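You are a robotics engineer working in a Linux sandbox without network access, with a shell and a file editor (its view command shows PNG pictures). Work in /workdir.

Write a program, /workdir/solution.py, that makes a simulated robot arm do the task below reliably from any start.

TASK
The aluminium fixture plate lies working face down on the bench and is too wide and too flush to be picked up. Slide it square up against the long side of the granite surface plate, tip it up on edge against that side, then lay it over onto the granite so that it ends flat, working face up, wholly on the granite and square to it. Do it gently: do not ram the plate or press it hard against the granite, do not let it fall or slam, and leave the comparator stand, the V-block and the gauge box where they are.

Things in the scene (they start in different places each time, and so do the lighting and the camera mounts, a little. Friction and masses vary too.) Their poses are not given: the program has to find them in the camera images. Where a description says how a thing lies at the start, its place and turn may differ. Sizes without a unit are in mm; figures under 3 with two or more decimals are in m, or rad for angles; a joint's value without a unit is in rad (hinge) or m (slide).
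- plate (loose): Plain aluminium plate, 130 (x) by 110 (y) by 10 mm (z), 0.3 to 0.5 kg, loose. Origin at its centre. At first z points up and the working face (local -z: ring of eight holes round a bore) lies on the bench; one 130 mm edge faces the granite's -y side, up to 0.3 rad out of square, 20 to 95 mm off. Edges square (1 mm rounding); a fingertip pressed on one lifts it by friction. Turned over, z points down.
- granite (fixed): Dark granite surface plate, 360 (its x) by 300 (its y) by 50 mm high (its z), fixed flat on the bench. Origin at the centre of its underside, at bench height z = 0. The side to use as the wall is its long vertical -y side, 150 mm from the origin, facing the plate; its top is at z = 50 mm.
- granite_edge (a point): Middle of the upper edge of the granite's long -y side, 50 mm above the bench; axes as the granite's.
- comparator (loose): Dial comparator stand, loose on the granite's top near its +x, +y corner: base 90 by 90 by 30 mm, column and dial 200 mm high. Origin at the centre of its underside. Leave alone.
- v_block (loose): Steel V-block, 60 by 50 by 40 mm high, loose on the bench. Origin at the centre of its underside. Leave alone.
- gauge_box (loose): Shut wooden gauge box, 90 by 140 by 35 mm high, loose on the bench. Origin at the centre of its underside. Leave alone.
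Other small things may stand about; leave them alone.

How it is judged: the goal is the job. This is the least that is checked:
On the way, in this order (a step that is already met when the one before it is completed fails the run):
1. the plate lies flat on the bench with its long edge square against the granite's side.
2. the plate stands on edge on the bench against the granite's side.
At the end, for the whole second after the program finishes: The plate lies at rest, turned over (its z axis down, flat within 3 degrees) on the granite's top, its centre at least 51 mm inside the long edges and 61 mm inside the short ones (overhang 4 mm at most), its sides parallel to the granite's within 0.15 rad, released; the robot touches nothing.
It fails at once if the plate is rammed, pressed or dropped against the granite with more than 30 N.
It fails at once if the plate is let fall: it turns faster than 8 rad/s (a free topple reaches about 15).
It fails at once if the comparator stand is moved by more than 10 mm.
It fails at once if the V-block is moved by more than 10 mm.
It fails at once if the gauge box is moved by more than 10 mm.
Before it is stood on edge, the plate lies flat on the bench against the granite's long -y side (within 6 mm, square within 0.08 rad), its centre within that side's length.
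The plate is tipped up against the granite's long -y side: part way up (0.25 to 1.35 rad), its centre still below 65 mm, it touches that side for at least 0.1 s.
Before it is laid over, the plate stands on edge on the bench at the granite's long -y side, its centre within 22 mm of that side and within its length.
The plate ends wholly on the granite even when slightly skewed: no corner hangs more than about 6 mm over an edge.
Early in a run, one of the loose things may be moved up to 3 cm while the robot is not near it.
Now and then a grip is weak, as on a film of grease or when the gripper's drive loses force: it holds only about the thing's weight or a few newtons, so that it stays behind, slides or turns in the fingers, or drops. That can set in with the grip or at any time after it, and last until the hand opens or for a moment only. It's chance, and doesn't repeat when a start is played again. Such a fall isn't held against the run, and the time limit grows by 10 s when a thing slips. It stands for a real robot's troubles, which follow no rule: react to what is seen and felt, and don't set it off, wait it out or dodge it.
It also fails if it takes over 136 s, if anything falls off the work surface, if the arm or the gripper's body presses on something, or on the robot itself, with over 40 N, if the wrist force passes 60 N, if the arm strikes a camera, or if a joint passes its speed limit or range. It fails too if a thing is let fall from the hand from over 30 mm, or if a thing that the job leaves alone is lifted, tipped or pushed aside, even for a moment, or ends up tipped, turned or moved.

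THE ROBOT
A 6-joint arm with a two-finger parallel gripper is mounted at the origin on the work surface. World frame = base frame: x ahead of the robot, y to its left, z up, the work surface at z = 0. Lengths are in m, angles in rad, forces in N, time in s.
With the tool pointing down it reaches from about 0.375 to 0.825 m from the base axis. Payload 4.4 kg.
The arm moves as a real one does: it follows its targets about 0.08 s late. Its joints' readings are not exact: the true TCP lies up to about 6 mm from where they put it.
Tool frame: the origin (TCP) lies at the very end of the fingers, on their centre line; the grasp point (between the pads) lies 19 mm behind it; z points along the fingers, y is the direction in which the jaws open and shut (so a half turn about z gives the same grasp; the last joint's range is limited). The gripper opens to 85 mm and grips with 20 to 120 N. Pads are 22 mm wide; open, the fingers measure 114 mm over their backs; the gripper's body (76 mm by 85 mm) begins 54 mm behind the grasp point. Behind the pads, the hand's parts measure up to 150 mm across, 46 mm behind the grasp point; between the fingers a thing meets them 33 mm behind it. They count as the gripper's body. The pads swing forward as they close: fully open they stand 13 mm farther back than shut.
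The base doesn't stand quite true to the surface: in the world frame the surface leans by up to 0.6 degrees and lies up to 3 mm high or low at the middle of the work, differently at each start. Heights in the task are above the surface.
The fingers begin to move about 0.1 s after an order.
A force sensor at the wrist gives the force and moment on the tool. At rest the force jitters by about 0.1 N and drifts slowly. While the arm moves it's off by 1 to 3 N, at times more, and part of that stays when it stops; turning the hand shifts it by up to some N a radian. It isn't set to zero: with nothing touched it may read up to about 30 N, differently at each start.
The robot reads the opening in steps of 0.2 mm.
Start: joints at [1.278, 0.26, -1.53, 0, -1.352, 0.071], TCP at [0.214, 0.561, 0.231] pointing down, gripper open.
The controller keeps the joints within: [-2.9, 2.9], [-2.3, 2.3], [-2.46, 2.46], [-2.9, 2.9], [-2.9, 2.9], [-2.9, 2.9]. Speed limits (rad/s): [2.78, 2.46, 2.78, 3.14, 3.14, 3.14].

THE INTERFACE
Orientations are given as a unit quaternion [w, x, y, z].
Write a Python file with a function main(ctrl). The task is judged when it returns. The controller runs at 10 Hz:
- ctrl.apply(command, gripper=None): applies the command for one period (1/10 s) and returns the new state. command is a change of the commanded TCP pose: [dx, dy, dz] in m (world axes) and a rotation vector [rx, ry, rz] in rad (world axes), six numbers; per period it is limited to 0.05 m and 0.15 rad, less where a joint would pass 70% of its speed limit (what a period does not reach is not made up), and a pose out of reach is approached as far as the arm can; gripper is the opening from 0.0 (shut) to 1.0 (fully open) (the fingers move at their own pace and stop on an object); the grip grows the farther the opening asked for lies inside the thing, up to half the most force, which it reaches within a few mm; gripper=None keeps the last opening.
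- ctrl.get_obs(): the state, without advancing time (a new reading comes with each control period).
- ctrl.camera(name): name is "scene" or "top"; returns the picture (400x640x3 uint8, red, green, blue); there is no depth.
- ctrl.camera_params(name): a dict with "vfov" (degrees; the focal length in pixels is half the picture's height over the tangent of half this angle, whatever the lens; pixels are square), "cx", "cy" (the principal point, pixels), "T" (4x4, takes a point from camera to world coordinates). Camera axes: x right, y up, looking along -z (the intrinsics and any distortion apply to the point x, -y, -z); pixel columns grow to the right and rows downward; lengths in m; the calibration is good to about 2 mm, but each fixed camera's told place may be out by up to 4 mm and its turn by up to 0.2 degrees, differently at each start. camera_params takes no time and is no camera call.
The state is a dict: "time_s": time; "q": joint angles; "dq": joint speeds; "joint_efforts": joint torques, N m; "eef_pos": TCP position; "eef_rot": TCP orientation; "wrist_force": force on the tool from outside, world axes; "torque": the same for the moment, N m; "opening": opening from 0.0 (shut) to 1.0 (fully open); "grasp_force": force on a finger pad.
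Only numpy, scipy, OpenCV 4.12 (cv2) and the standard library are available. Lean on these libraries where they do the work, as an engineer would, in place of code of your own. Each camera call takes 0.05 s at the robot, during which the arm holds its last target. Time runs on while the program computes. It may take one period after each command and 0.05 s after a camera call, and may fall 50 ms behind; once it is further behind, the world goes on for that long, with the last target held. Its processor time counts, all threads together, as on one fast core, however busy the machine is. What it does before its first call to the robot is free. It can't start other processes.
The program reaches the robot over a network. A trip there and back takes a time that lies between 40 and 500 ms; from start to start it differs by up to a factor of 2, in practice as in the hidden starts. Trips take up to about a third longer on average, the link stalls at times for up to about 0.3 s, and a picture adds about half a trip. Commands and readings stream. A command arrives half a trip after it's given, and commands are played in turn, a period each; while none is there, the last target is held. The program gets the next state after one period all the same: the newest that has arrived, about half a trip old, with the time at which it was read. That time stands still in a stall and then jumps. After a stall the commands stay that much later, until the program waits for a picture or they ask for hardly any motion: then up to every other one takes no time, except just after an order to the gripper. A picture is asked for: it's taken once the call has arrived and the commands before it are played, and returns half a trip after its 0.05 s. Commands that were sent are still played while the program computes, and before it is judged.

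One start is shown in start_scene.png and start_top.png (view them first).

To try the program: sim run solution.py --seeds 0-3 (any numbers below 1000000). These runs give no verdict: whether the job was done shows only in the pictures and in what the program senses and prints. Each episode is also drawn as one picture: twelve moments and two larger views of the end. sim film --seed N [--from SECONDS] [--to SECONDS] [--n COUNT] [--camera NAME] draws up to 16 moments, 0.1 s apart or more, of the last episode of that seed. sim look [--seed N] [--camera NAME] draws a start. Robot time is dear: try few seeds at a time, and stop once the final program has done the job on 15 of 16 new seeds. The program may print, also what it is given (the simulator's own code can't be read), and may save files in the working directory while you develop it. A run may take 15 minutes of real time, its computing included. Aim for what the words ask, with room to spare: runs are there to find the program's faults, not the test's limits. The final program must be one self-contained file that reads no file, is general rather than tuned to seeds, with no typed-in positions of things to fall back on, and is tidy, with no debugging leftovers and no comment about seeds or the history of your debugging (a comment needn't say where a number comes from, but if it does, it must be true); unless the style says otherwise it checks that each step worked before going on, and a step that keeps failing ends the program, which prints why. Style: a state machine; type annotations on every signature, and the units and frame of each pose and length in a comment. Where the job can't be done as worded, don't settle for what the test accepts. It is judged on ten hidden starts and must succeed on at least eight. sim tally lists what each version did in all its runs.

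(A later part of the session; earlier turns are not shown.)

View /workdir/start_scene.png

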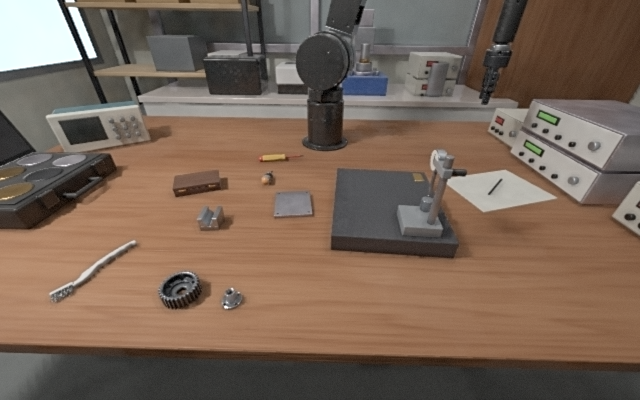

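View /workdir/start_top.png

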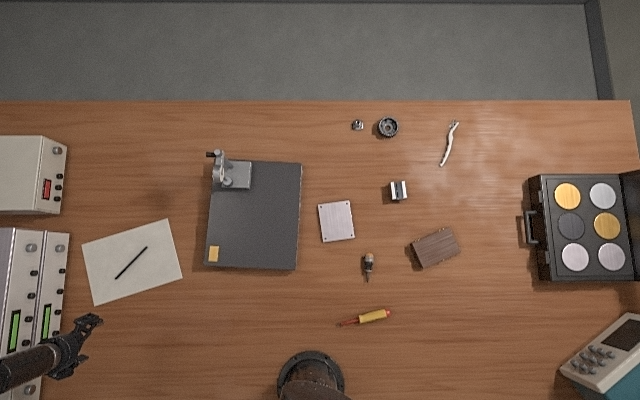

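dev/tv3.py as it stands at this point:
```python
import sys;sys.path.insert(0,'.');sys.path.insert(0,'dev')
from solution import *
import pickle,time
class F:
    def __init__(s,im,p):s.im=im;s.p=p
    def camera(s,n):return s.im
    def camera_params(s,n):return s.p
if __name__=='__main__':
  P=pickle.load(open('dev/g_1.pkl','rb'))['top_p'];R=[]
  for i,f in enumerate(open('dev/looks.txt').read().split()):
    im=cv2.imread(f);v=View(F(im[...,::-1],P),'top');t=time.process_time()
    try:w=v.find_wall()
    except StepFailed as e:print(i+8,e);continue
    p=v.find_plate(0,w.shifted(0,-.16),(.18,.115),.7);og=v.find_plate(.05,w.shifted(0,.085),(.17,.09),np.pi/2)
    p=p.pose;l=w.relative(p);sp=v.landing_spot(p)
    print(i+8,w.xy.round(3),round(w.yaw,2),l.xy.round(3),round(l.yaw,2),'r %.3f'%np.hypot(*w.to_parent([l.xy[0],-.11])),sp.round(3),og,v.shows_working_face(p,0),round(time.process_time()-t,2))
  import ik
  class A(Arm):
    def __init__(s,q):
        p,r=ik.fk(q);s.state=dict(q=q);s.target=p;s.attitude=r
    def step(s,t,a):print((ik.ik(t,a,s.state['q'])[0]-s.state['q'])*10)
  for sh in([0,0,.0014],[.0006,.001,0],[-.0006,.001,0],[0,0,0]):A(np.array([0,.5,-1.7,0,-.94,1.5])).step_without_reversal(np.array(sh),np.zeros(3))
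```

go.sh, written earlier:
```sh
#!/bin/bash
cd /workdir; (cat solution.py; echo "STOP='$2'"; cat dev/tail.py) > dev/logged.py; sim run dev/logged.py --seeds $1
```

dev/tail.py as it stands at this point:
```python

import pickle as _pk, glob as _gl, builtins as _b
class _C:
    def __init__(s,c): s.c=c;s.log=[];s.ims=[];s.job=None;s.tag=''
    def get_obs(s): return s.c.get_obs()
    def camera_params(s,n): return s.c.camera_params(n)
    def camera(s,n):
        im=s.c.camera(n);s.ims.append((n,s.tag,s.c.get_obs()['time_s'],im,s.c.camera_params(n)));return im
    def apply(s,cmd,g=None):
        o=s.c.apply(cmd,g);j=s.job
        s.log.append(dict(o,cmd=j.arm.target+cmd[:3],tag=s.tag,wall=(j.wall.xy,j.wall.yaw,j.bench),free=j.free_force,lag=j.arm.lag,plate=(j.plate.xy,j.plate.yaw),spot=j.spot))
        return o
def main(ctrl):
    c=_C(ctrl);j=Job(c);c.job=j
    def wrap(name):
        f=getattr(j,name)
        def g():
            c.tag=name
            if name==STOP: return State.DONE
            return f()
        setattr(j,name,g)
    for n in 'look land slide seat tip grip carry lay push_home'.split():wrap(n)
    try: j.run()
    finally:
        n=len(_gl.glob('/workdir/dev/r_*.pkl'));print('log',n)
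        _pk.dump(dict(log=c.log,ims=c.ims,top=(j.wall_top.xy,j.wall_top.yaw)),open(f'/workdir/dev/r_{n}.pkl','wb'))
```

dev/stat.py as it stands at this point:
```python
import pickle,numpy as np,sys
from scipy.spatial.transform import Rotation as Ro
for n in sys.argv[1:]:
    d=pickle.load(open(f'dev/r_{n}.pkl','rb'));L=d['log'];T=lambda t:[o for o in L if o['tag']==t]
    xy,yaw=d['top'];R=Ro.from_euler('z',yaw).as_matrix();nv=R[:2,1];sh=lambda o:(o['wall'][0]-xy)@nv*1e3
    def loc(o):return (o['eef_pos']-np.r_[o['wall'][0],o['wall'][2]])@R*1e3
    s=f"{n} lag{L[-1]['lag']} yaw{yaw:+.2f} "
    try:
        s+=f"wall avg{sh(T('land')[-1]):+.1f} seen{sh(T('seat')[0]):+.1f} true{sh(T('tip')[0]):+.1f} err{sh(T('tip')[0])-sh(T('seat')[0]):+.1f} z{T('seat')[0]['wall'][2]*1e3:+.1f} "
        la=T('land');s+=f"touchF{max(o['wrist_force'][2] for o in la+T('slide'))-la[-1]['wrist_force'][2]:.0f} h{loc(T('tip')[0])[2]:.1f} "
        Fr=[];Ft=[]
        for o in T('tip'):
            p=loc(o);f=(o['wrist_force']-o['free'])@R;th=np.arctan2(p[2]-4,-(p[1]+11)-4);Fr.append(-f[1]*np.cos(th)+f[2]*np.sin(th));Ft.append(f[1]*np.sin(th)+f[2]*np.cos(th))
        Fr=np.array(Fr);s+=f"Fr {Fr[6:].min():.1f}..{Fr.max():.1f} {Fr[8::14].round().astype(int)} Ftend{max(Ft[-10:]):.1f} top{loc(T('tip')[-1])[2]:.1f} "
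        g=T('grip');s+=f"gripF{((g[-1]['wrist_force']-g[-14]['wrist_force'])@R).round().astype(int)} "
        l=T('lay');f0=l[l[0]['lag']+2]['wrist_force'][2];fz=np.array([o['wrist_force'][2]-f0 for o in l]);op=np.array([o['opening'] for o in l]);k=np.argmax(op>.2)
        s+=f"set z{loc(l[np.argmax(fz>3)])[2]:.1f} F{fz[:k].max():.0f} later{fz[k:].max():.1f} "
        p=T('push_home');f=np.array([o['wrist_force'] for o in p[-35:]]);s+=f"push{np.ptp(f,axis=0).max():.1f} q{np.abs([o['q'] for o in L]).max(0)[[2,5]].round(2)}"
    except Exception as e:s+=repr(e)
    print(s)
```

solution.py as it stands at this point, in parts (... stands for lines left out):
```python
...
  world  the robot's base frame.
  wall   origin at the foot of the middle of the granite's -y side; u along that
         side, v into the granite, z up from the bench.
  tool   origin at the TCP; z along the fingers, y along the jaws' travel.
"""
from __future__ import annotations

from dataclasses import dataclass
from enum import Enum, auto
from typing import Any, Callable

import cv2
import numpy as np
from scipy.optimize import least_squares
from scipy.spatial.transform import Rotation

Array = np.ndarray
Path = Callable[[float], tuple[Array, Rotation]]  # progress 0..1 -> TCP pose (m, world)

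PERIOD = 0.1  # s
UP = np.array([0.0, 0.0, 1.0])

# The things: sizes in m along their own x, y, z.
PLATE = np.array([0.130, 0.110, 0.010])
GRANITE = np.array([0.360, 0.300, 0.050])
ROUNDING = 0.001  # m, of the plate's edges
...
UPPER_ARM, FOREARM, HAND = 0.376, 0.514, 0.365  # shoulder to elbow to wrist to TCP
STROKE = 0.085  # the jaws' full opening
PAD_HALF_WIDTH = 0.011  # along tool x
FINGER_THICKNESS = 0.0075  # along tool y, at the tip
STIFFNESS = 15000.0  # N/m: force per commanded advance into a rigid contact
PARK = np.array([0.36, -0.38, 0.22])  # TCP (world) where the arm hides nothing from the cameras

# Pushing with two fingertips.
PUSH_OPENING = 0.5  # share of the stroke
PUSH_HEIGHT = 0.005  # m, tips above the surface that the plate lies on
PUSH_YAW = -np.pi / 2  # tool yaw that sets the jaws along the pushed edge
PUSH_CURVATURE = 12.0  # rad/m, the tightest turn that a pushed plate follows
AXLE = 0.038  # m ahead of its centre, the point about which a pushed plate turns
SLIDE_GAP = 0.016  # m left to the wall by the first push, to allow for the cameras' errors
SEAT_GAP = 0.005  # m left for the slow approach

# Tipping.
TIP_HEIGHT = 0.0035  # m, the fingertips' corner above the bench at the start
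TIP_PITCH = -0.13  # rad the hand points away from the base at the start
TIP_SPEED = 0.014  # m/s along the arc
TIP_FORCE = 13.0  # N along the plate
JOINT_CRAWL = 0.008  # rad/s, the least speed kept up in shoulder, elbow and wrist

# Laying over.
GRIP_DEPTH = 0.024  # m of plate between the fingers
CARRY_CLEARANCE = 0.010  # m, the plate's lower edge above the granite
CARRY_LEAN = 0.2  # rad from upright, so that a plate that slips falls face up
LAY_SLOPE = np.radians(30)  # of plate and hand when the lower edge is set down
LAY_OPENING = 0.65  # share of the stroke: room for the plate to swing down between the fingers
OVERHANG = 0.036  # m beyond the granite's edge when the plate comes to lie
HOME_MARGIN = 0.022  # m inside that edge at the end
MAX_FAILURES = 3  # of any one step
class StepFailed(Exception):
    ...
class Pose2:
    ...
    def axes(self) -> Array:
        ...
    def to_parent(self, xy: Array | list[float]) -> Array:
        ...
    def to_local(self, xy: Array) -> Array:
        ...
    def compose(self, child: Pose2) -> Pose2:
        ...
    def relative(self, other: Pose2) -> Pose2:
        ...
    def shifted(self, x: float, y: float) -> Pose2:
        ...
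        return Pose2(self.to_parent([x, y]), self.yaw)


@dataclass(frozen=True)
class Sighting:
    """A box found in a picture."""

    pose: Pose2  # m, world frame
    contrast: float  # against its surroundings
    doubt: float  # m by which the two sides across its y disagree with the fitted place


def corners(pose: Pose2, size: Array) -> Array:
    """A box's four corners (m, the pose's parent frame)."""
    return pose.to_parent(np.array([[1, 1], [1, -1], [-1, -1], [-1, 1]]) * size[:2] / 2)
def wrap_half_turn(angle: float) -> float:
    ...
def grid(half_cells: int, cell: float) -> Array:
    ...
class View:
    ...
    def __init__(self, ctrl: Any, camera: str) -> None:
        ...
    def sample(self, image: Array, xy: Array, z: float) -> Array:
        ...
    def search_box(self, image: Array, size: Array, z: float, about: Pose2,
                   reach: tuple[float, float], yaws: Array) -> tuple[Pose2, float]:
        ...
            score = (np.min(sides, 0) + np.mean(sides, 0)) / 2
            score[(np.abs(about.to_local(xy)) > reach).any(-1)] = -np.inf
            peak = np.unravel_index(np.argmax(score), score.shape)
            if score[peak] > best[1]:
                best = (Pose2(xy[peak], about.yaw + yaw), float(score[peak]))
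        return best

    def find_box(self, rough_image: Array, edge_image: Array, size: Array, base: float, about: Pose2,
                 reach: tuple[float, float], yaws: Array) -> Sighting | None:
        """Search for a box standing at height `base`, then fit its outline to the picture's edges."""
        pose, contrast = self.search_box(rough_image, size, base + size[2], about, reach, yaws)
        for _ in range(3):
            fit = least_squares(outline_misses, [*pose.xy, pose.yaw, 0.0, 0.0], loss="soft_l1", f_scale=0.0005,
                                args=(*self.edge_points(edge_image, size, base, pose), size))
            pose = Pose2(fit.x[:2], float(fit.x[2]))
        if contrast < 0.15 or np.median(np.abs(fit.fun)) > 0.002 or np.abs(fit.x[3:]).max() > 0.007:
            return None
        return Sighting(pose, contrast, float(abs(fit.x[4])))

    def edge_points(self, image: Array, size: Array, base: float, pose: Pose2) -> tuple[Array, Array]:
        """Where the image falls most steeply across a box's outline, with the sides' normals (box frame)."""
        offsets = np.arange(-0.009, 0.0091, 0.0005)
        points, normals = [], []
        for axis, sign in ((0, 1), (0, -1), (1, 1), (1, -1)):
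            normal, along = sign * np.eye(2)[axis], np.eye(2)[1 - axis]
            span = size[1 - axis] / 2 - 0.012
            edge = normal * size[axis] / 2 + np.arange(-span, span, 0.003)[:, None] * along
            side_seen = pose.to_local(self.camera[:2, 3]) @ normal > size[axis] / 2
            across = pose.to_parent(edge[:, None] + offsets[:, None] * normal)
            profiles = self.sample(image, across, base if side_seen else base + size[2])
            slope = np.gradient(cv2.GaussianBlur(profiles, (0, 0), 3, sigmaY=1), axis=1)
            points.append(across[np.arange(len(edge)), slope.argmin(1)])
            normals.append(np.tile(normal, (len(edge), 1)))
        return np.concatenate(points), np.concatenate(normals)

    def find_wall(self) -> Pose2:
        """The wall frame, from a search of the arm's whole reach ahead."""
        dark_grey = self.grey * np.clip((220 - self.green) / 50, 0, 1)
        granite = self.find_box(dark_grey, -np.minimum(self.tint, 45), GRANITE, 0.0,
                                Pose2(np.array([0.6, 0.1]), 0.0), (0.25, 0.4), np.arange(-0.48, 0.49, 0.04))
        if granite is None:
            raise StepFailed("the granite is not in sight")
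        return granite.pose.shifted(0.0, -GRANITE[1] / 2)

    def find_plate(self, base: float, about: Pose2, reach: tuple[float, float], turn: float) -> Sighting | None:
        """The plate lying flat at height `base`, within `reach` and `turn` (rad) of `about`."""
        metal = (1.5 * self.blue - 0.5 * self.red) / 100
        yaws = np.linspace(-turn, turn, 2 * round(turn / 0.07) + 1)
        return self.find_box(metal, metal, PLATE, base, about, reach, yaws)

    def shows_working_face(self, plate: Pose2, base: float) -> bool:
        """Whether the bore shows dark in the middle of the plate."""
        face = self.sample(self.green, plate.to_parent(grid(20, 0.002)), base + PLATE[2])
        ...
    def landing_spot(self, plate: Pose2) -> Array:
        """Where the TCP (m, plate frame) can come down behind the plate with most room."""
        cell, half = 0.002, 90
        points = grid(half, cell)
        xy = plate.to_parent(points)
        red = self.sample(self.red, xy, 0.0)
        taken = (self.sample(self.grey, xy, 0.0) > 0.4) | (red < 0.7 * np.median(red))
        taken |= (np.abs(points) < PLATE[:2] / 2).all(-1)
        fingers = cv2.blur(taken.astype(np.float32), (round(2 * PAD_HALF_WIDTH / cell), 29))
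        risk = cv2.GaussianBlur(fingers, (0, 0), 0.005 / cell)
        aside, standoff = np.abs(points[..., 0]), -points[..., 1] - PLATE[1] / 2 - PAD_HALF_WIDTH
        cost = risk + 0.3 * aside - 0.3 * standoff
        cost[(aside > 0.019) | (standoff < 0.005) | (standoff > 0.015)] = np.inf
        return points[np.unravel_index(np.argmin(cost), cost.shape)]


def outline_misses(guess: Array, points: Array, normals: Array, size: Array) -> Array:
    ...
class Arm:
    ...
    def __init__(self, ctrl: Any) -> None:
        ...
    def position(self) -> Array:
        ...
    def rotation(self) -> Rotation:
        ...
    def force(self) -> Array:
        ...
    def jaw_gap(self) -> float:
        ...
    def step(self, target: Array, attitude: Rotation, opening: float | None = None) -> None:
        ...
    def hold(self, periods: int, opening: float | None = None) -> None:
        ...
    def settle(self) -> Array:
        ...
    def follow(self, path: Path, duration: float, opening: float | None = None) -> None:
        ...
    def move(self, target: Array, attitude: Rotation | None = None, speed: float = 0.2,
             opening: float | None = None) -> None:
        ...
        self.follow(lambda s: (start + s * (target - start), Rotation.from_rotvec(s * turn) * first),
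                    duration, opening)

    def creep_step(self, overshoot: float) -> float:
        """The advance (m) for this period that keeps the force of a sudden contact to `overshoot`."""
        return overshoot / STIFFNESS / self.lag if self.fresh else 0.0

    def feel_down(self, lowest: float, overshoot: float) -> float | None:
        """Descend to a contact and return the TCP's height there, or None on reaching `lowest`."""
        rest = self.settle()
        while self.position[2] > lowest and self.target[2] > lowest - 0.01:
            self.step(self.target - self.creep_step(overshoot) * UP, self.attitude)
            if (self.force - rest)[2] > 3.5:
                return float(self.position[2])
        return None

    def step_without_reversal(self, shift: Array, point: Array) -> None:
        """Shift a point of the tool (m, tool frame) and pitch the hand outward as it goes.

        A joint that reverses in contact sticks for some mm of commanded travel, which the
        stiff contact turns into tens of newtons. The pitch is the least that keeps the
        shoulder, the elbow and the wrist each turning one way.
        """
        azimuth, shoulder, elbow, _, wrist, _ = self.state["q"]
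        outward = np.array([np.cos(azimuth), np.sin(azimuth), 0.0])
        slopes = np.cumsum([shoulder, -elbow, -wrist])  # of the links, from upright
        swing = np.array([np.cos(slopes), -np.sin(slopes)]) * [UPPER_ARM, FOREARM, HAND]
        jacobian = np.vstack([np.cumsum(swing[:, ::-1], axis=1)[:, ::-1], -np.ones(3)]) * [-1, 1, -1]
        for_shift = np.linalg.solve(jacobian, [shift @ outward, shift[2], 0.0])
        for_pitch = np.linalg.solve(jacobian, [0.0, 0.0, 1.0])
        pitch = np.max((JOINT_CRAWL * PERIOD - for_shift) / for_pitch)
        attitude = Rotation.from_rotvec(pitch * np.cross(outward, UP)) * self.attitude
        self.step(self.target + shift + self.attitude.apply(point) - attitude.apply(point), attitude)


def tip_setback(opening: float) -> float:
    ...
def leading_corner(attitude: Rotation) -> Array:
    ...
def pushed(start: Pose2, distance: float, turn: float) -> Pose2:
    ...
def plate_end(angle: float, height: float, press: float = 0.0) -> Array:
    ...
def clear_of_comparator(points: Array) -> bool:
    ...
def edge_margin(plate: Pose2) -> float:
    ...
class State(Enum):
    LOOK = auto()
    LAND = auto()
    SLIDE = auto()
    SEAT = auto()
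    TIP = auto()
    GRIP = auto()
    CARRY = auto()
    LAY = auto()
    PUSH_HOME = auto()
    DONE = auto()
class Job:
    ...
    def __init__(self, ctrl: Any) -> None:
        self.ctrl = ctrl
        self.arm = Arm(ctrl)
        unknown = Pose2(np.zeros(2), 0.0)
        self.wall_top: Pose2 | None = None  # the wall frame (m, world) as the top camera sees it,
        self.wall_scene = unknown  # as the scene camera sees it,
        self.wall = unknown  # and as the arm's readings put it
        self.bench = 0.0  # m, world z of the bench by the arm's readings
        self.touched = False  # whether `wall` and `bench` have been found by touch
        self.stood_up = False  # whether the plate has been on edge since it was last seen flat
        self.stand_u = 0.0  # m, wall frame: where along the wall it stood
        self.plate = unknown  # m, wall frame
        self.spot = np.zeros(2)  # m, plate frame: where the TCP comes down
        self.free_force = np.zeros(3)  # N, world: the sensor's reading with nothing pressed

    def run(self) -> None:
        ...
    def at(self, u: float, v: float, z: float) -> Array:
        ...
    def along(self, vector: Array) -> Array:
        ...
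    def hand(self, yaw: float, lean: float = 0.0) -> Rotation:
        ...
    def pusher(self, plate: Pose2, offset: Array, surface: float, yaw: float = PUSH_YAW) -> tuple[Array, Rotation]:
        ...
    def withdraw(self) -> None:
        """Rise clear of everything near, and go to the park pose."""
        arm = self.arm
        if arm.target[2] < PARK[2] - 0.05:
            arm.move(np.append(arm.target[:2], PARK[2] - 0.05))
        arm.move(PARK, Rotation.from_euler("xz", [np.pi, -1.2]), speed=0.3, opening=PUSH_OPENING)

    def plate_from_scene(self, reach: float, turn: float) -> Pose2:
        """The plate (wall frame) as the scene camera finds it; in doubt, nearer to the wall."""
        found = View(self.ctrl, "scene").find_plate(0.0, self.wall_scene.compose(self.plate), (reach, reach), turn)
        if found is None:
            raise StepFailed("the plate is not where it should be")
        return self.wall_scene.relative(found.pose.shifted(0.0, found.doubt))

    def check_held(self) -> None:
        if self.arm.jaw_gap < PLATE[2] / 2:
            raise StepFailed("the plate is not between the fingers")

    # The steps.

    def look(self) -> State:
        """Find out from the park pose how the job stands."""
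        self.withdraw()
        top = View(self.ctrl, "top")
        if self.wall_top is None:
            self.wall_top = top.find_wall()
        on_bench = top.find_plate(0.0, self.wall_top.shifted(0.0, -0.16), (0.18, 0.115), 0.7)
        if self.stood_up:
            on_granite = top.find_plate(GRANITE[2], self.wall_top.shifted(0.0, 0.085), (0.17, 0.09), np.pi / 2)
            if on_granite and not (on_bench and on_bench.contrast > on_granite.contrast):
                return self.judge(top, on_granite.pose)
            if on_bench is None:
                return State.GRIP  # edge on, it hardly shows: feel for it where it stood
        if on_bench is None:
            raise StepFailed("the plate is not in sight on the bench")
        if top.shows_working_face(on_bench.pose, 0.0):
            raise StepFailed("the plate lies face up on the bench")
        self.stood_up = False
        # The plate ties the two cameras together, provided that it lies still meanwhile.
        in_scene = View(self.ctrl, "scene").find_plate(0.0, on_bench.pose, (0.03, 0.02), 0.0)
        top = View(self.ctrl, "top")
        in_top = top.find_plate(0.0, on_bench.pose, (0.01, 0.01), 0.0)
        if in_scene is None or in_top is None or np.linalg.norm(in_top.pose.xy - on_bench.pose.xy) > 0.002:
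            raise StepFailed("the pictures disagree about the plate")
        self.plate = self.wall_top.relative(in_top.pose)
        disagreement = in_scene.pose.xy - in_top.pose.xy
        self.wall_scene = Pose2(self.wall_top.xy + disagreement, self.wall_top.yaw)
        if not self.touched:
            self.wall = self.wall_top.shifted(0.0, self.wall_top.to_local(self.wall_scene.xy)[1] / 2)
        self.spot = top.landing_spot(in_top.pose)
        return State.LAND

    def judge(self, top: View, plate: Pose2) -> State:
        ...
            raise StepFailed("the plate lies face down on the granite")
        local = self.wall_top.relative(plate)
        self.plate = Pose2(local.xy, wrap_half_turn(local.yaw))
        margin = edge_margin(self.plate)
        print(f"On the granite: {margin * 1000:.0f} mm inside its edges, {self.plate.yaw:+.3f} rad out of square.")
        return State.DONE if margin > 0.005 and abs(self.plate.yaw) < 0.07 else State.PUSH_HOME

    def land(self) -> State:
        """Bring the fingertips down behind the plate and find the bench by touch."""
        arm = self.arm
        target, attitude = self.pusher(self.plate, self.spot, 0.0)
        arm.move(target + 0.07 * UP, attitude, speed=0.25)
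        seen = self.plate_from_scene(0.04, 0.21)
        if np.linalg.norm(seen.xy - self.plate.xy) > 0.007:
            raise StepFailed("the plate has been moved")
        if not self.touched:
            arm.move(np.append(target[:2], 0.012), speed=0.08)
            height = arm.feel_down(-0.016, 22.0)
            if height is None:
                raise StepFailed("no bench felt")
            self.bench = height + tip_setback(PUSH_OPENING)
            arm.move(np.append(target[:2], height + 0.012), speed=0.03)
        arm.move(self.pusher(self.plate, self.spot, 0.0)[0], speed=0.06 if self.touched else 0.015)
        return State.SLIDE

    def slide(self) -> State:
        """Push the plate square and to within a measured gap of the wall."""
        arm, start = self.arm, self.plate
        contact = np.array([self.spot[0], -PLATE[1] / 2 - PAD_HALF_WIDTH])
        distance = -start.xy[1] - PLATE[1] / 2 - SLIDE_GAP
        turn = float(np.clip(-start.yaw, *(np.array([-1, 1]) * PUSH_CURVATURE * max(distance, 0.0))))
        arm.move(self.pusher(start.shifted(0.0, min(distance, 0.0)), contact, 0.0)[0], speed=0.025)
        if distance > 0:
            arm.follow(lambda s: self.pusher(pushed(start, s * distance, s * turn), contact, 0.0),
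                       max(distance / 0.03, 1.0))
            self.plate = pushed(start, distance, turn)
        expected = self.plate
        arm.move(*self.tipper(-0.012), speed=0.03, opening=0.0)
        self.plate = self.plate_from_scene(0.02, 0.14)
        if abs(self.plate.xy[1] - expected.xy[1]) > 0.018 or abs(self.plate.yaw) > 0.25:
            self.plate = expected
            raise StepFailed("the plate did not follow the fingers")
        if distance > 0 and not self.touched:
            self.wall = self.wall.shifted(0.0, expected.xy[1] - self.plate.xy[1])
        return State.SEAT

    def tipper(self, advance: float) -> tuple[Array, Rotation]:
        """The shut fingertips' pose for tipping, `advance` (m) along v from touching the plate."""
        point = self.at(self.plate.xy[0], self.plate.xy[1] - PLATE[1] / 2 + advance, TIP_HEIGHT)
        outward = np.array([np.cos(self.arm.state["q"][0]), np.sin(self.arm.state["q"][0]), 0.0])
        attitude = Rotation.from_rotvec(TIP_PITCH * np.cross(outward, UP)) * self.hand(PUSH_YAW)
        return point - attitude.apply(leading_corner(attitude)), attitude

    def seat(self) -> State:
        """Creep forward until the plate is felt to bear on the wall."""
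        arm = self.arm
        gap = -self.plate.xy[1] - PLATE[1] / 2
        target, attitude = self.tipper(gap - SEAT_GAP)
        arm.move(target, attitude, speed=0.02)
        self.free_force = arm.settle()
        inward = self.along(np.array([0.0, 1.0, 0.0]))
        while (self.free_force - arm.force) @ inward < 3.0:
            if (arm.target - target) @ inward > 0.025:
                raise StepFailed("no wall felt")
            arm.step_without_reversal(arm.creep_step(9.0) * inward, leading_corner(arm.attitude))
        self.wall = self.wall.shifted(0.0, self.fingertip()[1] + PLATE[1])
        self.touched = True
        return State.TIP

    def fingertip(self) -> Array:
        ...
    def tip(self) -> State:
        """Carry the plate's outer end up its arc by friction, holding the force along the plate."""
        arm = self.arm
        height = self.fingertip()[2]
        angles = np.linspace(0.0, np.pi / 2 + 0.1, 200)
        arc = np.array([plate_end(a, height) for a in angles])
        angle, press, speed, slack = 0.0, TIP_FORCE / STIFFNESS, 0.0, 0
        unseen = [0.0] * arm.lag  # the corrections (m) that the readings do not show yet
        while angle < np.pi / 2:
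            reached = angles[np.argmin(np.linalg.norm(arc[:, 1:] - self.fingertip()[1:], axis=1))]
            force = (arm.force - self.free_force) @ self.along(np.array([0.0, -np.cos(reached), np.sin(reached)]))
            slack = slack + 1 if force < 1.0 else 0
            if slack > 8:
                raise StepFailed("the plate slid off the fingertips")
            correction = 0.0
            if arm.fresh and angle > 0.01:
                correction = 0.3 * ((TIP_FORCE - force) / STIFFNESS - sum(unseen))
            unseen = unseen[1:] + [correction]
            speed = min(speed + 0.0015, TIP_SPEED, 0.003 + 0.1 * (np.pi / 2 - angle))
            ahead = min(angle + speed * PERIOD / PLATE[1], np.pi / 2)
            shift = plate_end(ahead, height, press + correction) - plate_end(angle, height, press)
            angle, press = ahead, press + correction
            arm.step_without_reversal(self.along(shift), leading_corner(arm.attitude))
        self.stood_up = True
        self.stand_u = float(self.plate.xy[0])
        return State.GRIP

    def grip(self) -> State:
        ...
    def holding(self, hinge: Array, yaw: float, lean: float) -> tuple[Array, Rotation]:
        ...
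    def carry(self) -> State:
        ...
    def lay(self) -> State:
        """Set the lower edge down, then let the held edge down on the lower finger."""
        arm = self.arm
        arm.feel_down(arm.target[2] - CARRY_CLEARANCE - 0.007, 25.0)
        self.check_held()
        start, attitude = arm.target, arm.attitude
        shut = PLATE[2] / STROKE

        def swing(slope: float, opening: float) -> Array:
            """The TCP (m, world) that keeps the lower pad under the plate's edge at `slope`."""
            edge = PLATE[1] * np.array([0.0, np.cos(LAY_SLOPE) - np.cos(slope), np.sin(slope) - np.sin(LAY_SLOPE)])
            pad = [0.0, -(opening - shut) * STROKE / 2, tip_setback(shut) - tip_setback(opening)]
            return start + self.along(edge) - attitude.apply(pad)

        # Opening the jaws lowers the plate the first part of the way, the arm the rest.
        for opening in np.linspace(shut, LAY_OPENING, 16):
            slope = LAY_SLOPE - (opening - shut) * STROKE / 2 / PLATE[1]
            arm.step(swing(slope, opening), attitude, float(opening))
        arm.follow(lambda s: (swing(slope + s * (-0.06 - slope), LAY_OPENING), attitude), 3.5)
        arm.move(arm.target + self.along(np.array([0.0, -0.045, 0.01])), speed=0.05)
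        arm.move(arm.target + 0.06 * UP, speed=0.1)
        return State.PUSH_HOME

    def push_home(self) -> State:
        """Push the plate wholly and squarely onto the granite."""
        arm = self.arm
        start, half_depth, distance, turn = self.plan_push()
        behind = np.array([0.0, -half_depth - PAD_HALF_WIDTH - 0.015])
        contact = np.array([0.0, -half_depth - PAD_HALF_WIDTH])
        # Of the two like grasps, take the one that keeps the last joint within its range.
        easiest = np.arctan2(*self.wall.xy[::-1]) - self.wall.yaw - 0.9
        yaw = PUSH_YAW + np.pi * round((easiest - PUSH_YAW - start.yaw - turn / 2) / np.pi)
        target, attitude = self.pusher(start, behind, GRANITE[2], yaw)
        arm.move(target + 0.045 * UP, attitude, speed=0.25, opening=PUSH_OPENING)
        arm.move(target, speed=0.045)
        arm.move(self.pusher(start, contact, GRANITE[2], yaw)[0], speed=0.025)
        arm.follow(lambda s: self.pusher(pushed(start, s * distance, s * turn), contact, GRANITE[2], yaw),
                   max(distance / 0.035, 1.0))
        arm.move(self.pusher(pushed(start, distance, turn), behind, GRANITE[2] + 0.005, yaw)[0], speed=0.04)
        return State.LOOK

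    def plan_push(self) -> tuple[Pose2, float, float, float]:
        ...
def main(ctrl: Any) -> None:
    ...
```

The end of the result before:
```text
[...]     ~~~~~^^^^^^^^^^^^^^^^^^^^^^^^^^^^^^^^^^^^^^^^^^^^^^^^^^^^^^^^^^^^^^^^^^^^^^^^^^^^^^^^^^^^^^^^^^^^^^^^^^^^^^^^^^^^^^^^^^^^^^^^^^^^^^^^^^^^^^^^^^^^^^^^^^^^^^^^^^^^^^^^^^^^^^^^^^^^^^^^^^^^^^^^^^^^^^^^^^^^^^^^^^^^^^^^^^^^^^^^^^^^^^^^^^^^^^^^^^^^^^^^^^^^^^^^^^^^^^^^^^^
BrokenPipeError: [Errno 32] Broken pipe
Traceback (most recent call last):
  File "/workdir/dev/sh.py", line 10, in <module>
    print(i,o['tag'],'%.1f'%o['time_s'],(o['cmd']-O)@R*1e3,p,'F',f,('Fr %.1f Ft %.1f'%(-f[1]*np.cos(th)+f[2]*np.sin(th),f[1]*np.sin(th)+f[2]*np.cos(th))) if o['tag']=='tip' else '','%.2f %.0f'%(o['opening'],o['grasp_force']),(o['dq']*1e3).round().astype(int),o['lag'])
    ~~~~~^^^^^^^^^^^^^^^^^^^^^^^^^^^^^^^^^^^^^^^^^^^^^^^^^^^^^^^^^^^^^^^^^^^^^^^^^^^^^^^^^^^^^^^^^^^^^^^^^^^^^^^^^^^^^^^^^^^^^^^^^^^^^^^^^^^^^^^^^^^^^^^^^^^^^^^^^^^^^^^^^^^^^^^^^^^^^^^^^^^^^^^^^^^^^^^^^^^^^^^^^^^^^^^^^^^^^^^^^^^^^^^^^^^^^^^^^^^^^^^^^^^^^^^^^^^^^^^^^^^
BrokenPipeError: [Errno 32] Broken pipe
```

```bash
cd /workdir && python3 - <<'E'
s=open('solution.py').read()
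def rep(a,b):
    global s
    assert a in s,a
    s=s.replace(a,b)
def between(a,b,new):
    global s
    i=s.index(a);j=s.index(b,i);s=s[:i]+new+s[j:]
rep("PUSH_HEIGHT = 0.005 ","PUSH_HEIGHT = 0.0037 ")
rep("PUSH_YAW =","PUSH_SPEED = 0.018  # m/s\nPUSH_YAW =")
rep("SEAT_GAP = 0.005","SEAT_GAP = 0.006")
rep("TIP_FORCE = 13.0  # N along the plate","TIP_FORCE = 14.0  # N along the plate\nTIP_PRELOAD = 0.0006  # m pressed in as the lift begins, before the force readings can act")
# outline
rep('''base: float, about: Pose2,
                 reach: tuple[float, float], yaws: Array) -> Sighting | None:
        """Search for a box standing at height `base`, then fit its outline to the picture's edges."""
        pose, contrast = self.search_box(rough_image, size, base + size[2], about, reach, yaws)''','''top: float, foot: float,
                 about: Pose2, reach: tuple[float, float], yaws: Array) -> Sighting | None:
        """Search for a box, then fit its outline. Its sides show from height `top` down to `foot`."""
        pose, contrast = self.search_box(rough_image, size, top, about, reach, yaws)''')
rep("edge_image, size, base, pose)","edge_image, size, top, foot, pose)")
rep("size: Array, base: float, pose: Pose2) -> tuple[Array, Array]","size: Array, top: float, foot: float, pose: Pose2) -> tuple[Array, Array]")
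rep("base if side_seen else base + size[2]","foot if side_seen else top")
rep("GRANITE, 0.0,\n","GRANITE, GRANITE[2], 0.0,\n")
rep("        return self.find_box(metal, metal, PLATE, base, about","        face = base + PLATE[2]  # its sides mirror the bench, so only the face stands out\n        return self.find_box(metal, metal, PLATE, face, face, about")
between("    def feel_down","    def step_without",'''    def feel_down(self, depth: float, overshoot: float, advance: Callable[[Array], None]) -> bool:
        """Descend by calls of `advance` (m), at most by `depth`; return whether something was touched."""
        rest = self.settle()
        lowest = self.target[2] - depth
        while self.target[2] > lowest:
            advance(-self.creep_step(overshoot) * UP)
            if (self.force - rest)[2] > 3.5:
                return True
        return False

''')
rep("def step_without_reversal(self, shift: Array, point: Array) -> None:\n        \"\"\"Shift a point of the tool (m, tool frame) and pitch the hand outward as it goes.",
    "def shift_fingertip(self, shift: Array) -> None:\n        \"\"\"Shift the shut fingertips' leading corner (m) and pitch the hand outward as it goes.")
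rep('''        self.step(self.target + shift + self.attitude.apply(point) - attitude.apply(point), attitude)''','''        corner = leading_corner(self.attitude)
        self.step(self.target + shift + self.attitude.apply(corner) - attitude.apply(corner), attitude)''')
rep("arm.step_without_reversal(self.along(shift), leading_corner(arm.attitude))","arm.shift_fingertip(self.along(shift))")
between("    def plate_from_scene","    def check_held",'''    def tipper(self, plate: Pose2, offset: Array, z: float) -> tuple[Array, Rotation]:
        """The shut fingertips at `offset` (m, plate frame), pitched, their leading corner at height z."""
        point = self.at(*plate.to_parent(offset + [0.0, PAD_HALF_WIDTH]), z)
        outward = np.append(point[:2], 0.0) / np.linalg.norm(point[:2])
        attitude = Rotation.from_rotvec(TIP_PITCH * np.cross(outward, UP)) * self.hand(PUSH_YAW + plate.yaw)
        return point - attitude.apply(leading_corner(attitude)), attitude

    def fingertip(self) -> Array:
        """(u, v, z) in m, wall frame, of the shut fingertips' leading corner as last read."""
        point = self.arm.position + self.arm.rotation.apply(leading_corner(self.arm.rotation))
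        return np.append(self.wall.to_local(point[:2]), point[2] - self.bench)

    def sight_plate(self, reach: float, turn: float) -> Sighting:
        """The plate (wall frame) as the scene camera finds it near its expected pose."""
        found = View(self.ctrl, "scene").find_plate(0.0, self.wall_scene.compose(self.plate), (reach, reach), turn)
        if found is None:
            raise StepFailed("the plate is not where it should be")
        return replace(found, pose=self.wall_scene.relative(found.pose))

''')
rep("from dataclasses import dataclass","from dataclasses import dataclass, replace")
rep("pose: Pose2  # m, world frame\n    contrast","pose: Pose2  # m, world frame unless said otherwise\n    contrast")
between("    def land(","    def tip(",'''    def land(self) -> State:
        """Bring the fingertips down behind the plate and find the bench by touch."""
        arm = self.arm
        arm.move(*self.tipper(self.plate, self.spot, 0.07), speed=0.25, opening=0.0)
        seen = self.sight_plate(0.04, 0.21).pose
        if (np.abs(self.plate.to_local(seen.xy)) > [0.012, 0.005]).any():
            raise StepFailed("the plate has been moved")
        arm.move(*self.tipper(self.plate, self.spot, 0.011), speed=0.06)
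        if not self.touched:
            if not arm.feel_down(0.028, 15.0, arm.shift_fingertip):
                raise StepFailed("no bench felt")
            self.bench += self.fingertip()[2]
            arm.move(arm.target + 0.008 * UP, speed=0.02)
        target, attitude = self.pusher(self.plate, self.spot, 0.0)
        arm.move(target + 0.004 * UP, attitude, speed=0.01, opening=PUSH_OPENING)
        arm.move(target, speed=0.006)
        return State.SLIDE

    def slide(self) -> State:
        """Push the plate square and to within a measured gap of the wall."""
        arm, start = self.arm, self.plate
        contact = np.array([self.spot[0], BEHIND[1]])
        distance = -start.xy[1] - PLATE[1] / 2 - SLIDE_GAP
        arm.move(self.pusher(start.shifted(0.0, min(distance, 0.0)), contact, 0.0)[0], speed=PUSH_SPEED)
        if distance > 0:
            turn = float(np.clip(-start.yaw, -PUSH_CURVATURE * distance, PUSH_CURVATURE * distance))
            arm.follow(lambda s: self.pusher(pushed(start, s * distance, s * turn), contact, 0.0),
                       max(distance / PUSH_SPEED, 1.0))
            self.plate = pushed(start, distance, turn)
        arm.move(*self.tipper(self.plate, BEHIND - [0.0, 0.012], TIP_HEIGHT + 0.001), speed=0.015, opening=0.0)
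        seen = self.sight_plate(0.02, 0.14)
        ahead = seen.pose.xy[1] - self.plate.xy[1]
        if abs(ahead) > 0.018 or abs(seen.pose.yaw) > 0.25:
            raise StepFailed("the plate did not follow the fingers")
        ahead += seen.doubt  # taking it for nearer to the wall errs on the gentle side
        if distance > 0 and not self.touched:
            self.wall = self.wall.shifted(0.0, -ahead)
        self.plate = Pose2(self.plate.xy + [0.0, ahead], 0.0)
        return State.SEAT

    def seat(self) -> State:
        """Push on, at last at a crawl, until the plate is felt to bear on the wall."""
        arm = self.arm
        arm.hold(2)
        self.free_force = arm.force
        near = Pose2(np.array([self.plate.xy[0], -PLATE[1] / 2 - SEAT_GAP]), 0.0)
        target, attitude = self.tipper(near, BEHIND, TIP_HEIGHT)
        arm.move(target, attitude, speed=0.012)
        inward = self.along(np.array([0.0, 1.0, 0.0]))
        while (self.free_force - arm.force) @ inward < 4.5:
            if (arm.target - target) @ inward > 0.025:
                raise StepFailed("no wall felt")
            arm.shift_fingertip(arm.creep_step(10.0) * inward)
        self.wall = self.wall.shifted(0.0, self.fingertip()[1] + PLATE[1])
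        self.touched = True
        return State.TIP

''')
rep("PUSH_CURVATURE = ","BEHIND = np.array([0.0, -PLATE[1] / 2 - PAD_HALF_WIDTH])  # m, plate frame: the TCP when pushing a long edge\nPUSH_CURVATURE = ")
rep('''            shift = plate_end(ahead, height, press + correction) - plate_end(angle, height, press)
            angle, press = ahead, press + correction
''','''            deeper = press + correction + TIP_PRELOAD * np.diff(np.minimum([angle, ahead], 0.13))[0] / 0.13
            shift = plate_end(ahead, height, deeper) - plate_end(angle, height, press)
            angle, press = ahead, deeper
''')
rep("if arm.fresh and angle > 0.01:","if arm.fresh and angle > 0.1:")
rep("        arm.feel_down(arm.target[2] - CARRY_CLEARANCE - 0.007, 25.0)","        arm.feel_down(CARRY_CLEARANCE + 0.01, 25.0, lambda shift: arm.step(arm.target + shift, arm.attitude))")
rep("yaw)[0], speed=0.025)","yaw)[0], speed=PUSH_SPEED)")
rep("max(distance / 0.035, 1.0)","max(distance / PUSH_SPEED / 1.5, 1.0)")
rep("        self.stood_up = True\n","        print('tipend', self.fingertip()*1e3)\n        self.stood_up = True\n")
open('solution.py','w').write(s)
t=open('dev/tail.py').read()
t=t.replace("n=len(_gl.glob('/workdir/dev/r_*.pkl'));","n=len(_gl.glob('/workdir/dev/r_*.pkl'))\n        while True:\n            try: open(f'/workdir/dev/r_{n}.pkl','x');break\n            except FileExistsError: n+=1\n        ")
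open('dev/tail.py','w').write(t)
E
sed -i "s/-la\[-1\]\['wrist_force'\]\[2\]:.0f} /-la[-1]['wrist_force'][2]:.0f} slideFz{np.ptp([o['wrist_force'][2] for o in T('slide')+T('seat')]):.0f} /; s/g\[-14\]/g[-16]/" dev/stat.py
dev/go.sh 4,6,7,12,42 | grep -v "s  [A-Z_]*$"; python3 dev/stat.py 5 6 7 8 9
```

```text
seed 4: ran (75.83 s, 0.46 s of it while the program computed)
  peaks (forces smoothed over 0.04 s; joint_speed as a share of its limit): {'wrist_N': 21.86, 'joint_speed': 0.54}
  printed:
    tipend [ -9.94266166  -5.41830297 108.33114366]
    On the granite: 22 mm inside its edges, -0.004 rad out of square.
    Done: the plate lies face up and square on the granite.
    log 6
seed 6: ran (81.38 s, 0.51 s of it while the program computed)
  peaks (forces smoothed over 0.04 s; joint_speed as a share of its limit): {'wrist_N': 17.81, 'joint_speed': 0.54}
  printed:
    tipend [  6.00054692  -6.48208367 109.0638343 ]
    On the granite: 23 mm inside its edges, +0.002 rad out of square.
    Done: the plate lies face up and square on the granite.
    log 7
seed 7: ran (85.81 s, 0.37 s of it while the program computed)
  peaks (forces smoothed over 0.04 s; joint_speed as a share of its limit): {'wrist_N': 26.73, 'joint_speed': 0.54}
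  printed:
    tipend [-47.25467563  -7.23689629 109.90235536]
    On the granite: 24 mm inside its edges, +0.002 rad out of square.
    Done: the plate lies face up and square on the granite.
    log 8
seed 12: ran (76.77 s, 0.53 s of it while the program computed)
  peaks (forces smoothed over 0.04 s; joint_speed as a share of its limit): {'wrist_N': 16.31, 'joint_speed': 0.54}
  printed:
    tipend [-20.35107519  -6.20901467 108.58044186]
    On the granite: 22 mm inside its edges, +0.001 rad out of square.
    Done: the plate lies face up and square on the granite.
    log 5
seed 42: ran (70.18 s, 0.49 s of it while the program computed)
  peaks (forces smoothed over 0.04 s; joint_speed as a share of its limit): {'wrist_N': 17.14, 'joint_speed': 0.54}
  printed:
    tipend [-59.76587282  -6.16828275 109.0914591 ]
    On the granite: 22 mm inside its edges, +0.001 rad out of square.
    Done: the plate lies face up and square on the granite.
    log 9
seed 4 drawn, picture: /workdir/pics/film_20_4.png
seed 6 drawn, picture: /workdir/pics/film_20_6.png
seed 7 drawn, picture: /workdir/pics/film_20_7.png
seed 12 drawn, picture: /workdir/pics/film_20_12.png
seed 42 drawn, picture: /workdir/pics/film_20_42.png
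5 run
5 lag5 yaw-0.13 wall avg+0.1 seen-8.0 true-7.2 err+0.9 z+1.4 touchF14 slideFz4 h4.7 Fr 4.9..16.2 [ 7 11 10 11 12 15 14 14 15 15] Ftend0.0 top109.5 gripF[-1  0 13] set z95.8 F12 later4.9 push3.2 q[2.3  2.47]
6 lag5 yaw-0.17 wall avg-1.4 seen-5.9 true-3.8 err+2.1 z+3.6 touchF21 slideFz4 h4.6 Fr 6.8..18.9 [10 12 10 12 15 14 13 12 14 15] Ftend-0.0 top109.5 gripF[-3  1 14] set z95.8 F12 later4.8 push2.5 q[2.31 2.43]
7 lag6 yaw-0.05 wall avg+0.6 seen-5.2 true-2.6 err+2.6 z+1.5 touchF17 slideFz2 h4.5 Fr 7.7..15.7 [11 13 10 11 13 12 13 14 15 16] Ftend0.4 top110.1 gripF[ 0  1 11] set z97.0 F10 later4.9 push2.0 q[2.3  2.48]
8 lag7 yaw-0.11 wall avg+1.6 seen-2.9 true-0.3 err+2.6 z-1.3 touchF25 slideFz2 h4.3 Fr 5.8..19.0 [14 18 12 15 14 12 12 12 14  6] Ftend-0.0 top112.3 gripF[-2 -1 22] set z98.9 F10 later3.5 push2.0 q[2.46 2.33]
9 lag4 yaw+0.08 wall avg+0.5 seen-4.0 true-3.7 err+0.3 z+1.6 touchF13 slideFz3 h4.4 Fr 8.2..17.2 [12 12 11 11 12 14 17 15 15 16] Ftend0.2 top110.3 gripF[-1  1 15] set z96.8 F14 later4.7 push2.1 q[2.31 2.37]
```

```bash
cd /workdir; python3 -c "
import pickle,numpy as np
np.set_printoptions(precision=2,suppress=True,linewidth=200)
L=pickle.load(open('dev/r_8.pkl','rb'))['log']
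for i,o in enumerate(L):
  if o['tag'] in('land','seat','tip','grip','carry') and i%14==0:q=o['q'];print(o['tag'],o['time_s'],o['eef_pos'],q,'pitch %.2f'%(np.pi-(q[1]-q[2]-q[4])))
for n in range(10):
  L=pickle.load(open(f'dev/r_{n}.pkl','rb'))['log'];print(n,np.array([o['grasp_force'] for o in L if o['tag']=='carry'][::5]).round())
"
```

```text
land 7.475 [ 0.42 -0.22  0.07] [-0.39  0.24 -1.9   0.01 -1.13  1.09] pitch -0.13
land 8.9 [ 0.42 -0.22  0.01] [-0.39  0.33 -1.92  0.01 -1.02  1.09] pitch -0.13
land 10.325 [ 0.42 -0.22  0.01] [-0.39  0.33 -1.93  0.01 -1.    1.09] pitch -0.12
land 11.7417 [ 0.42 -0.22  0.01] [-0.39  0.32 -1.95  0.01 -0.98  1.09] pitch -0.11
land 12.9917 [ 0.42 -0.22  0.01] [-0.39  0.31 -1.96  0.01 -0.96  1.09] pitch -0.09
land 14.5083 [ 0.42 -0.22  0.01] [-0.39  0.3  -1.98  0.01 -0.94  1.09] pitch -0.07
land 15.9167 [ 0.42 -0.22  0.  ] [-0.39  0.29 -2.    0.01 -0.91  1.09] pitch -0.06
land 17.3417 [ 0.42 -0.22  0.  ] [-0.39  0.28 -2.02  0.01 -0.88  1.09] pitch -0.04
land 18.6 [ 0.42 -0.22 -0.  ] [-0.39  0.27 -2.04  0.01 -0.86  1.09] pitch -0.02
land 20.125 [ 0.42 -0.22  0.  ] [-0.39  0.24 -2.05  0.01 -0.85  1.09] pitch -0.00
seat 26.65 [ 0.4  -0.18  0.  ] [-0.33  0.27 -2.02  0.01 -0.98  1.34] pitch -0.13
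seat 28.0167 [ 0.4  -0.17  0.  ] [-0.3   0.26 -2.04  0.01 -0.97  1.38] pitch -0.13
seat 29.4583 [ 0.4  -0.16  0.  ] [-0.3   0.25 -2.05  0.01 -0.96  1.38] pitch -0.12
seat 30.8417 [ 0.4  -0.16  0.  ] [-0.29  0.24 -2.07  0.01 -0.94  1.38] pitch -0.10
seat 32.225 [ 0.4  -0.16  0.  ] [-0.29  0.23 -2.08  0.01 -0.93  1.38] pitch -0.09
seat 33.6583 [ 0.4  -0.16  0.  ] [-0.29  0.21 -2.09  0.01 -0.92  1.38] pitch -0.08
seat 35.0417 [ 0.4  -0.16  0.  ] [-0.28  0.2  -2.1   0.01 -0.9   1.39] pitch -0.07
seat 36.45 [ 0.4  -0.16  0.  ] [-0.28  0.19 -2.12  0.01 -0.89  1.39] pitch -0.06
tip 37.8583 [ 0.4  -0.16  0.  ] [-0.28  0.18 -2.13  0.01 -0.88  1.39] pitch -0.04
tip 39.25 [ 0.4  -0.16  0.02] [-0.28  0.1  -2.17  0.01 -0.86  1.39] pitch 0.00
tip 40.6167 [ 0.4  -0.15  0.04] [-0.27  0.02 -2.22  0.01 -0.86  1.4 ] pitch 0.05
tip 42.025 [ 0.4  -0.14  0.06] [-0.25 -0.07 -2.26  0.01 -0.85  1.42] pitch 0.10
tip 43.3583 [ 0.41 -0.13  0.07] [-0.22 -0.15 -2.31  0.01 -0.84  1.45] pitch 0.15
tip 44.825 [ 0.41 -0.12  0.09] [-0.19 -0.24 -2.35 -0.   -0.83  1.5 ] pitch 0.20
tip 46.2333 [ 0.41 -0.11  0.1 ] [-0.14 -0.31 -2.39 -0.02 -0.82  1.55] pitch 0.24
tip 47.5833 [ 0.41 -0.09  0.1 ] [-0.09 -0.37 -2.43 -0.03 -0.81  1.61] pitch 0.27
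tip 49.0417 [ 0.41 -0.07  0.11] [-0.03 -0.41 -2.45 -0.06 -0.8   1.69] pitch 0.29
tip 50.4167 [ 0.42 -0.06  0.11] [ 0.02 -0.41 -2.46 -0.07 -0.8   1.74] pitch 0.30
grip 51.8333 [ 0.42 -0.06  0.14] [ 0.02 -0.46 -2.43 -0.08 -0.86  1.74] pitch 0.31
grip 53.2583 [ 0.43 -0.05  0.14] [-0.03 -0.14 -2.14  0.02 -1.1   0.27] pitch 0.04
grip 54.6333 [ 0.43 -0.05  0.09] [-0.   -0.02 -2.15 -0.01 -1.02  0.11] pitch -0.00
carry 56.05 [ 0.43 -0.05  0.09] [-0.   -0.02 -2.15 -0.01 -1.02  0.11] pitch -0.00
carry 57.325 [ 0.43 -0.05  0.15] [-0.01 -0.11 -2.09 -0.01 -1.16  0.1 ] pitch 0.00
carry 58.75 [0.5  0.04 0.15] [ 0.3   0.15 -1.87 -0.2  -1.21  0.49] pitch -0.09
carry 60.2417 [0.52 0.04 0.15] [ 0.2   0.4  -1.57 -0.07 -1.46  1.36] pitch -0.29
carry 61.6333 [ 0.53 -0.03  0.12] [-0.35  0.69 -1.34  0.55 -1.71  2.29] pitch -0.60
0 [61. 61. 58. 58. 58. 58. 59. 59. 59. 59. 59. 59.]
1 [61. 58. 58. 58. 58. 58. 58. 59. 59. 59. 59. 59.]
2 [61. 61. 58. 58. 58. 58. 58. 58. 58. 58. 59. 59.]
3 [60. 58. 58. 58. 58. 58. 58. 58. 58. 58. 58. 59. 59.]
4 [60. 60. 58. 58. 58. 58. 58. 59. 59. 59. 59. 59. 59.]
5 [61. 58. 58. 58. 58. 58. 59. 59. 59. 59. 59. 59.]
6 [60. 58. 58. 58. 58. 58. 58. 58. 58. 58. 59. 59.]
7 [60. 60. 58. 58. 58. 58. 58. 58. 58. 58. 58. 59. 59.]
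8 [61. 61. 58. 58. 58. 58. 58. 58. 58. 58. 58. 59. 59.]
9 [61. 61. 58. 58. 58. 58. 59. 59. 59. 59. 59. 59.]
```

```bash
cd /workdir && python3 - <<'E'
s=open('solution.py').read()
def rep(a,b):
    global s
    assert a in s,a
    s=s.replace(a,b)
def between(a,b,new):
    global s
    i=s.index(a);j=s.index(b,i);s=s[:i]+new+s[j:]
rep("TIP_PITCH = -0.13  # rad the hand points away from the base at the start","TIP_WRIST_RADIUS = 0.52  # m from the base axis at the start, at least: tipping draws the wrist inward")
rep('''        outward = np.append(point[:2], 0.0) / np.linalg.norm(point[:2])
        attitude = Rotation.from_rotvec(TIP_PITCH * np.cross(outward, UP)) * self''','''        radius = np.linalg.norm(point[:2])
        pitch = np.clip((radius - TIP_WRIST_RADIUS) / HAND, -0.32, -0.1)
        attitude = Rotation.from_rotvec(pitch * np.cross(point, UP) / radius) * self''')
rep("SLIDE_GAP = 0.016","SLIDE_GAP = 0.020")
between("        taken = (self.sample","        return points[np","""        taken = (self.sample(self.grey, xy, 0.0) > 0.4) | (red < 0.65 * np.median(red))
        taken &= (np.abs(points) > PLATE[:2] / 2 + 0.006).any(-1)
        taken = cv2.morphologyEx(taken.astype(np.float32), cv2.MORPH_OPEN, np.ones((5, 5)))
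        footprint = np.ones((round(FINGERS_SPAN / cell), round(2 * PAD_HALF_WIDTH / cell)))
        aside, standoff = np.abs(points[..., 0]), BEHIND[1] - points[..., 1]
        error = 0.004  # m, typical for where the fingers really come down
        risk = cv2.GaussianBlur(cv2.dilate(taken, footprint), (0, 0), error / cell)
        cost = risk + ndtr((0.003 - standoff) / error) + 0.5 * aside
        cost[(aside > 0.015) | (standoff < 0.007) | (standoff > 0.019)] = np.inf
""")
rep("from scipy.spatial.transform import Rotation\n","from scipy.spatial.transform import Rotation\nfrom scipy.special import ndtr\n")
rep("PUSH_SPEED =","FINGERS_SPAN = 0.098  # m over the fingers' lowest joints at that opening\nPUSH_SPEED =")
rep('''        self.spot = top.landing_spot(in_top.pose)
''','''        self.spot = top.landing_spot(in_top.pose) - [0.0, self.wariness]
''')
rep("        self.free_force = np.zeros(3)","        self.wariness = 0.0  # m farther back, after the fingers have missed the plate's edge\n        self.free_force = np.zeros(3)")
rep('''            raise StepFailed("the plate did not follow''','''            self.wariness += 0.004
            raise StepFailed("the plate did not follow''')
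rep("        print('tipend', self.fingertip()*1e3)\n","")
open('solution.py','w').write(s)
t=open('dev/tail.py').read()
t=t.replace("        o=s.c.apply(cmd,g);","""        if s.tag=='carry':
            s.k+=1
            if STOP.startswith('drop'):
                a=int(STOP[4:])
                if s.k==a:g=.2 if a<30 else .8
                if s.k==a+12:g=0.
        o=s.c.apply(cmd,g);""").replace("s.c=c;","s.c=c;s.k=0;").replace("            return f()","            r=f()\n            return State.LOOK if STOP=='peek' and name=='lay' else r")
open('dev/tail.py','w').write(t)
E
python3 dev/tv3.py | grep -v "0.    -0.084\] None False" | head -20; dev/go.sh 21 peek; dev/go.sh 16 drop6;  dev/go.sh 13 drop43; python3 dev/stat.py 10 11 12
```

```text
12 [ 0.639 -0.013] -0.16 [-0.024 -0.14 ] -0.23 r 0.610 [ 0.    -0.074] None False 0.59
16 [ 0.54  -0.061] -0.06 [-0.007 -0.151] 0.21 r 0.554 [-0.014 -0.084] None False 0.6
42 [ 0.613 -0.053] 0.03 [-0.039 -0.099] 0.18 r 0.600 [ 0.    -0.078] None False 0.71
seed 21: ran (79.23 s, 0.61 s of it while the program computed)
  peaks (forces smoothed over 0.04 s; joint_speed as a share of its limit): {'wrist_N': 26.68, 'joint_speed': 0.54}
  printed:
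       0.0 s  LOOK
       3.0 s  LAND
      14.0 s  SLIDE
      17.3 s  SEAT
      30.3 s  TIP
      44.0 s  GRIP
      49.0 s  CARRY
      54.9 s  LAY
      65.6 s  LOOK
    On the granite: -30 mm inside its edges, +0.016 rad out of square.
      68.7 s  PUSH_HOME
      75.2 s  LOOK
    On the granite: 27 mm inside its edges, -0.005 rad out of square.
    Done: the plate lies face up and square on the granite.
    log 10
seed 21 drawn, picture: /workdir/pics/film_21_21.png
1 run
seed 16: stopped at 54.81 s: the force at the wrist passed 60 N (54.81 s, 0.37 s of it while the program computed)
  peaks (forces smoothed over 0.04 s; joint_speed as a share of its limit): {'wrist_N': 60.09, 'joint_speed': 0.54}
  printed:
       0.0 s  LOOK
       3.0 s  LAND
      13.4 s  SLIDE
      19.8 s  SEAT
      28.5 s  TIP
      42.1 s  GRIP
      47.1 s  CARRY
      53.1 s  LAY
    log 11
seed 16 drawn, picture: /workdir/pics/film_22_16.png
1 run
seed 13: ran (79.26 s, 0.71 s of it while the program computed)
  peaks (forces smoothed over 0.04 s; joint_speed as a share of its limit): {'wrist_N': 29.17, 'joint_speed': 0.54}
  printed:
       0.0 s  LOOK
       3.0 s  LAND
      18.9 s  SLIDE
      22.4 s  SEAT
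      29.6 s  TIP
      43.2 s  GRIP
      48.4 s  CARRY
      54.4 s  LAY
    LAY failed: the plate is not between the fingers
      62.4 s  LOOK
    On the granite: -33 mm inside its edges, +1.017 rad out of square.
      65.3 s  PUSH_HOME
      74.3 s  LOOK
    On the granite: 35 mm inside its edges, -0.001 rad out of square.
    Done: the plate lies face up and square on the granite.
    log 12
seed 13 drawn, picture: /workdir/pics/film_23_13.png
1 run
10 lag5 yaw-0.17 wall avg-6.5 seen-19.7 true-7.9 err+11.9 z+3.6 touchF25 slideFz2 h4.5 Fr 9.3..17.2 [16 11  9 12 17 11 12 12 14 14] Ftend0.0 top109.4 gripF[-2  2 18] set z96.2 F9 later4.1 push2.4 q[2.34 2.37]
11 lag4 yaw-0.06 wall avg+4.1 seen-5.5 true-1.6 err+3.9 z+3.9 touchF17 slideFz3 h4.3 Fr 8.2..15.3 [12 11  9 10 13 11 11 12 13 15] Ftend0.2 top109.0 gripF[-2  2 18] ValueError('zero-size array to reduction operation maximum which has no identity')
12 lag6 yaw-0.10 wall avg-0.4 seen-7.1 true-8.9 err-1.8 z+0.2 touchF29 slideFz2 h4.6 Fr 8.1..16.8 [11 13 11 11 11 12 14 15 16 16] Ftend0.1 top109.9 gripF[-2  0 16] ValueError('zero-size array to reduction operation maximum which has no identity')
Traceback (most recent call last):
  File "/workdir/dev/tv3.py", line 22, in <module>
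    for sh in([0,0,.0014],[.0006,.001,0],[-.0006,.001,0],[0,0,0]):A(np.array([0,.5,-1.7,0,-.94,1.5])).step_without_reversal(np.array(sh),np.zeros(3))
                                                                  ^^^^^^^^^^^^^^^^^^^^^^^^^^^^^^^^^^^^^^^^^^^^^^^^^^^^^^^^^
AttributeError: 'A' object has no attribute 'step_without_reversal'
```

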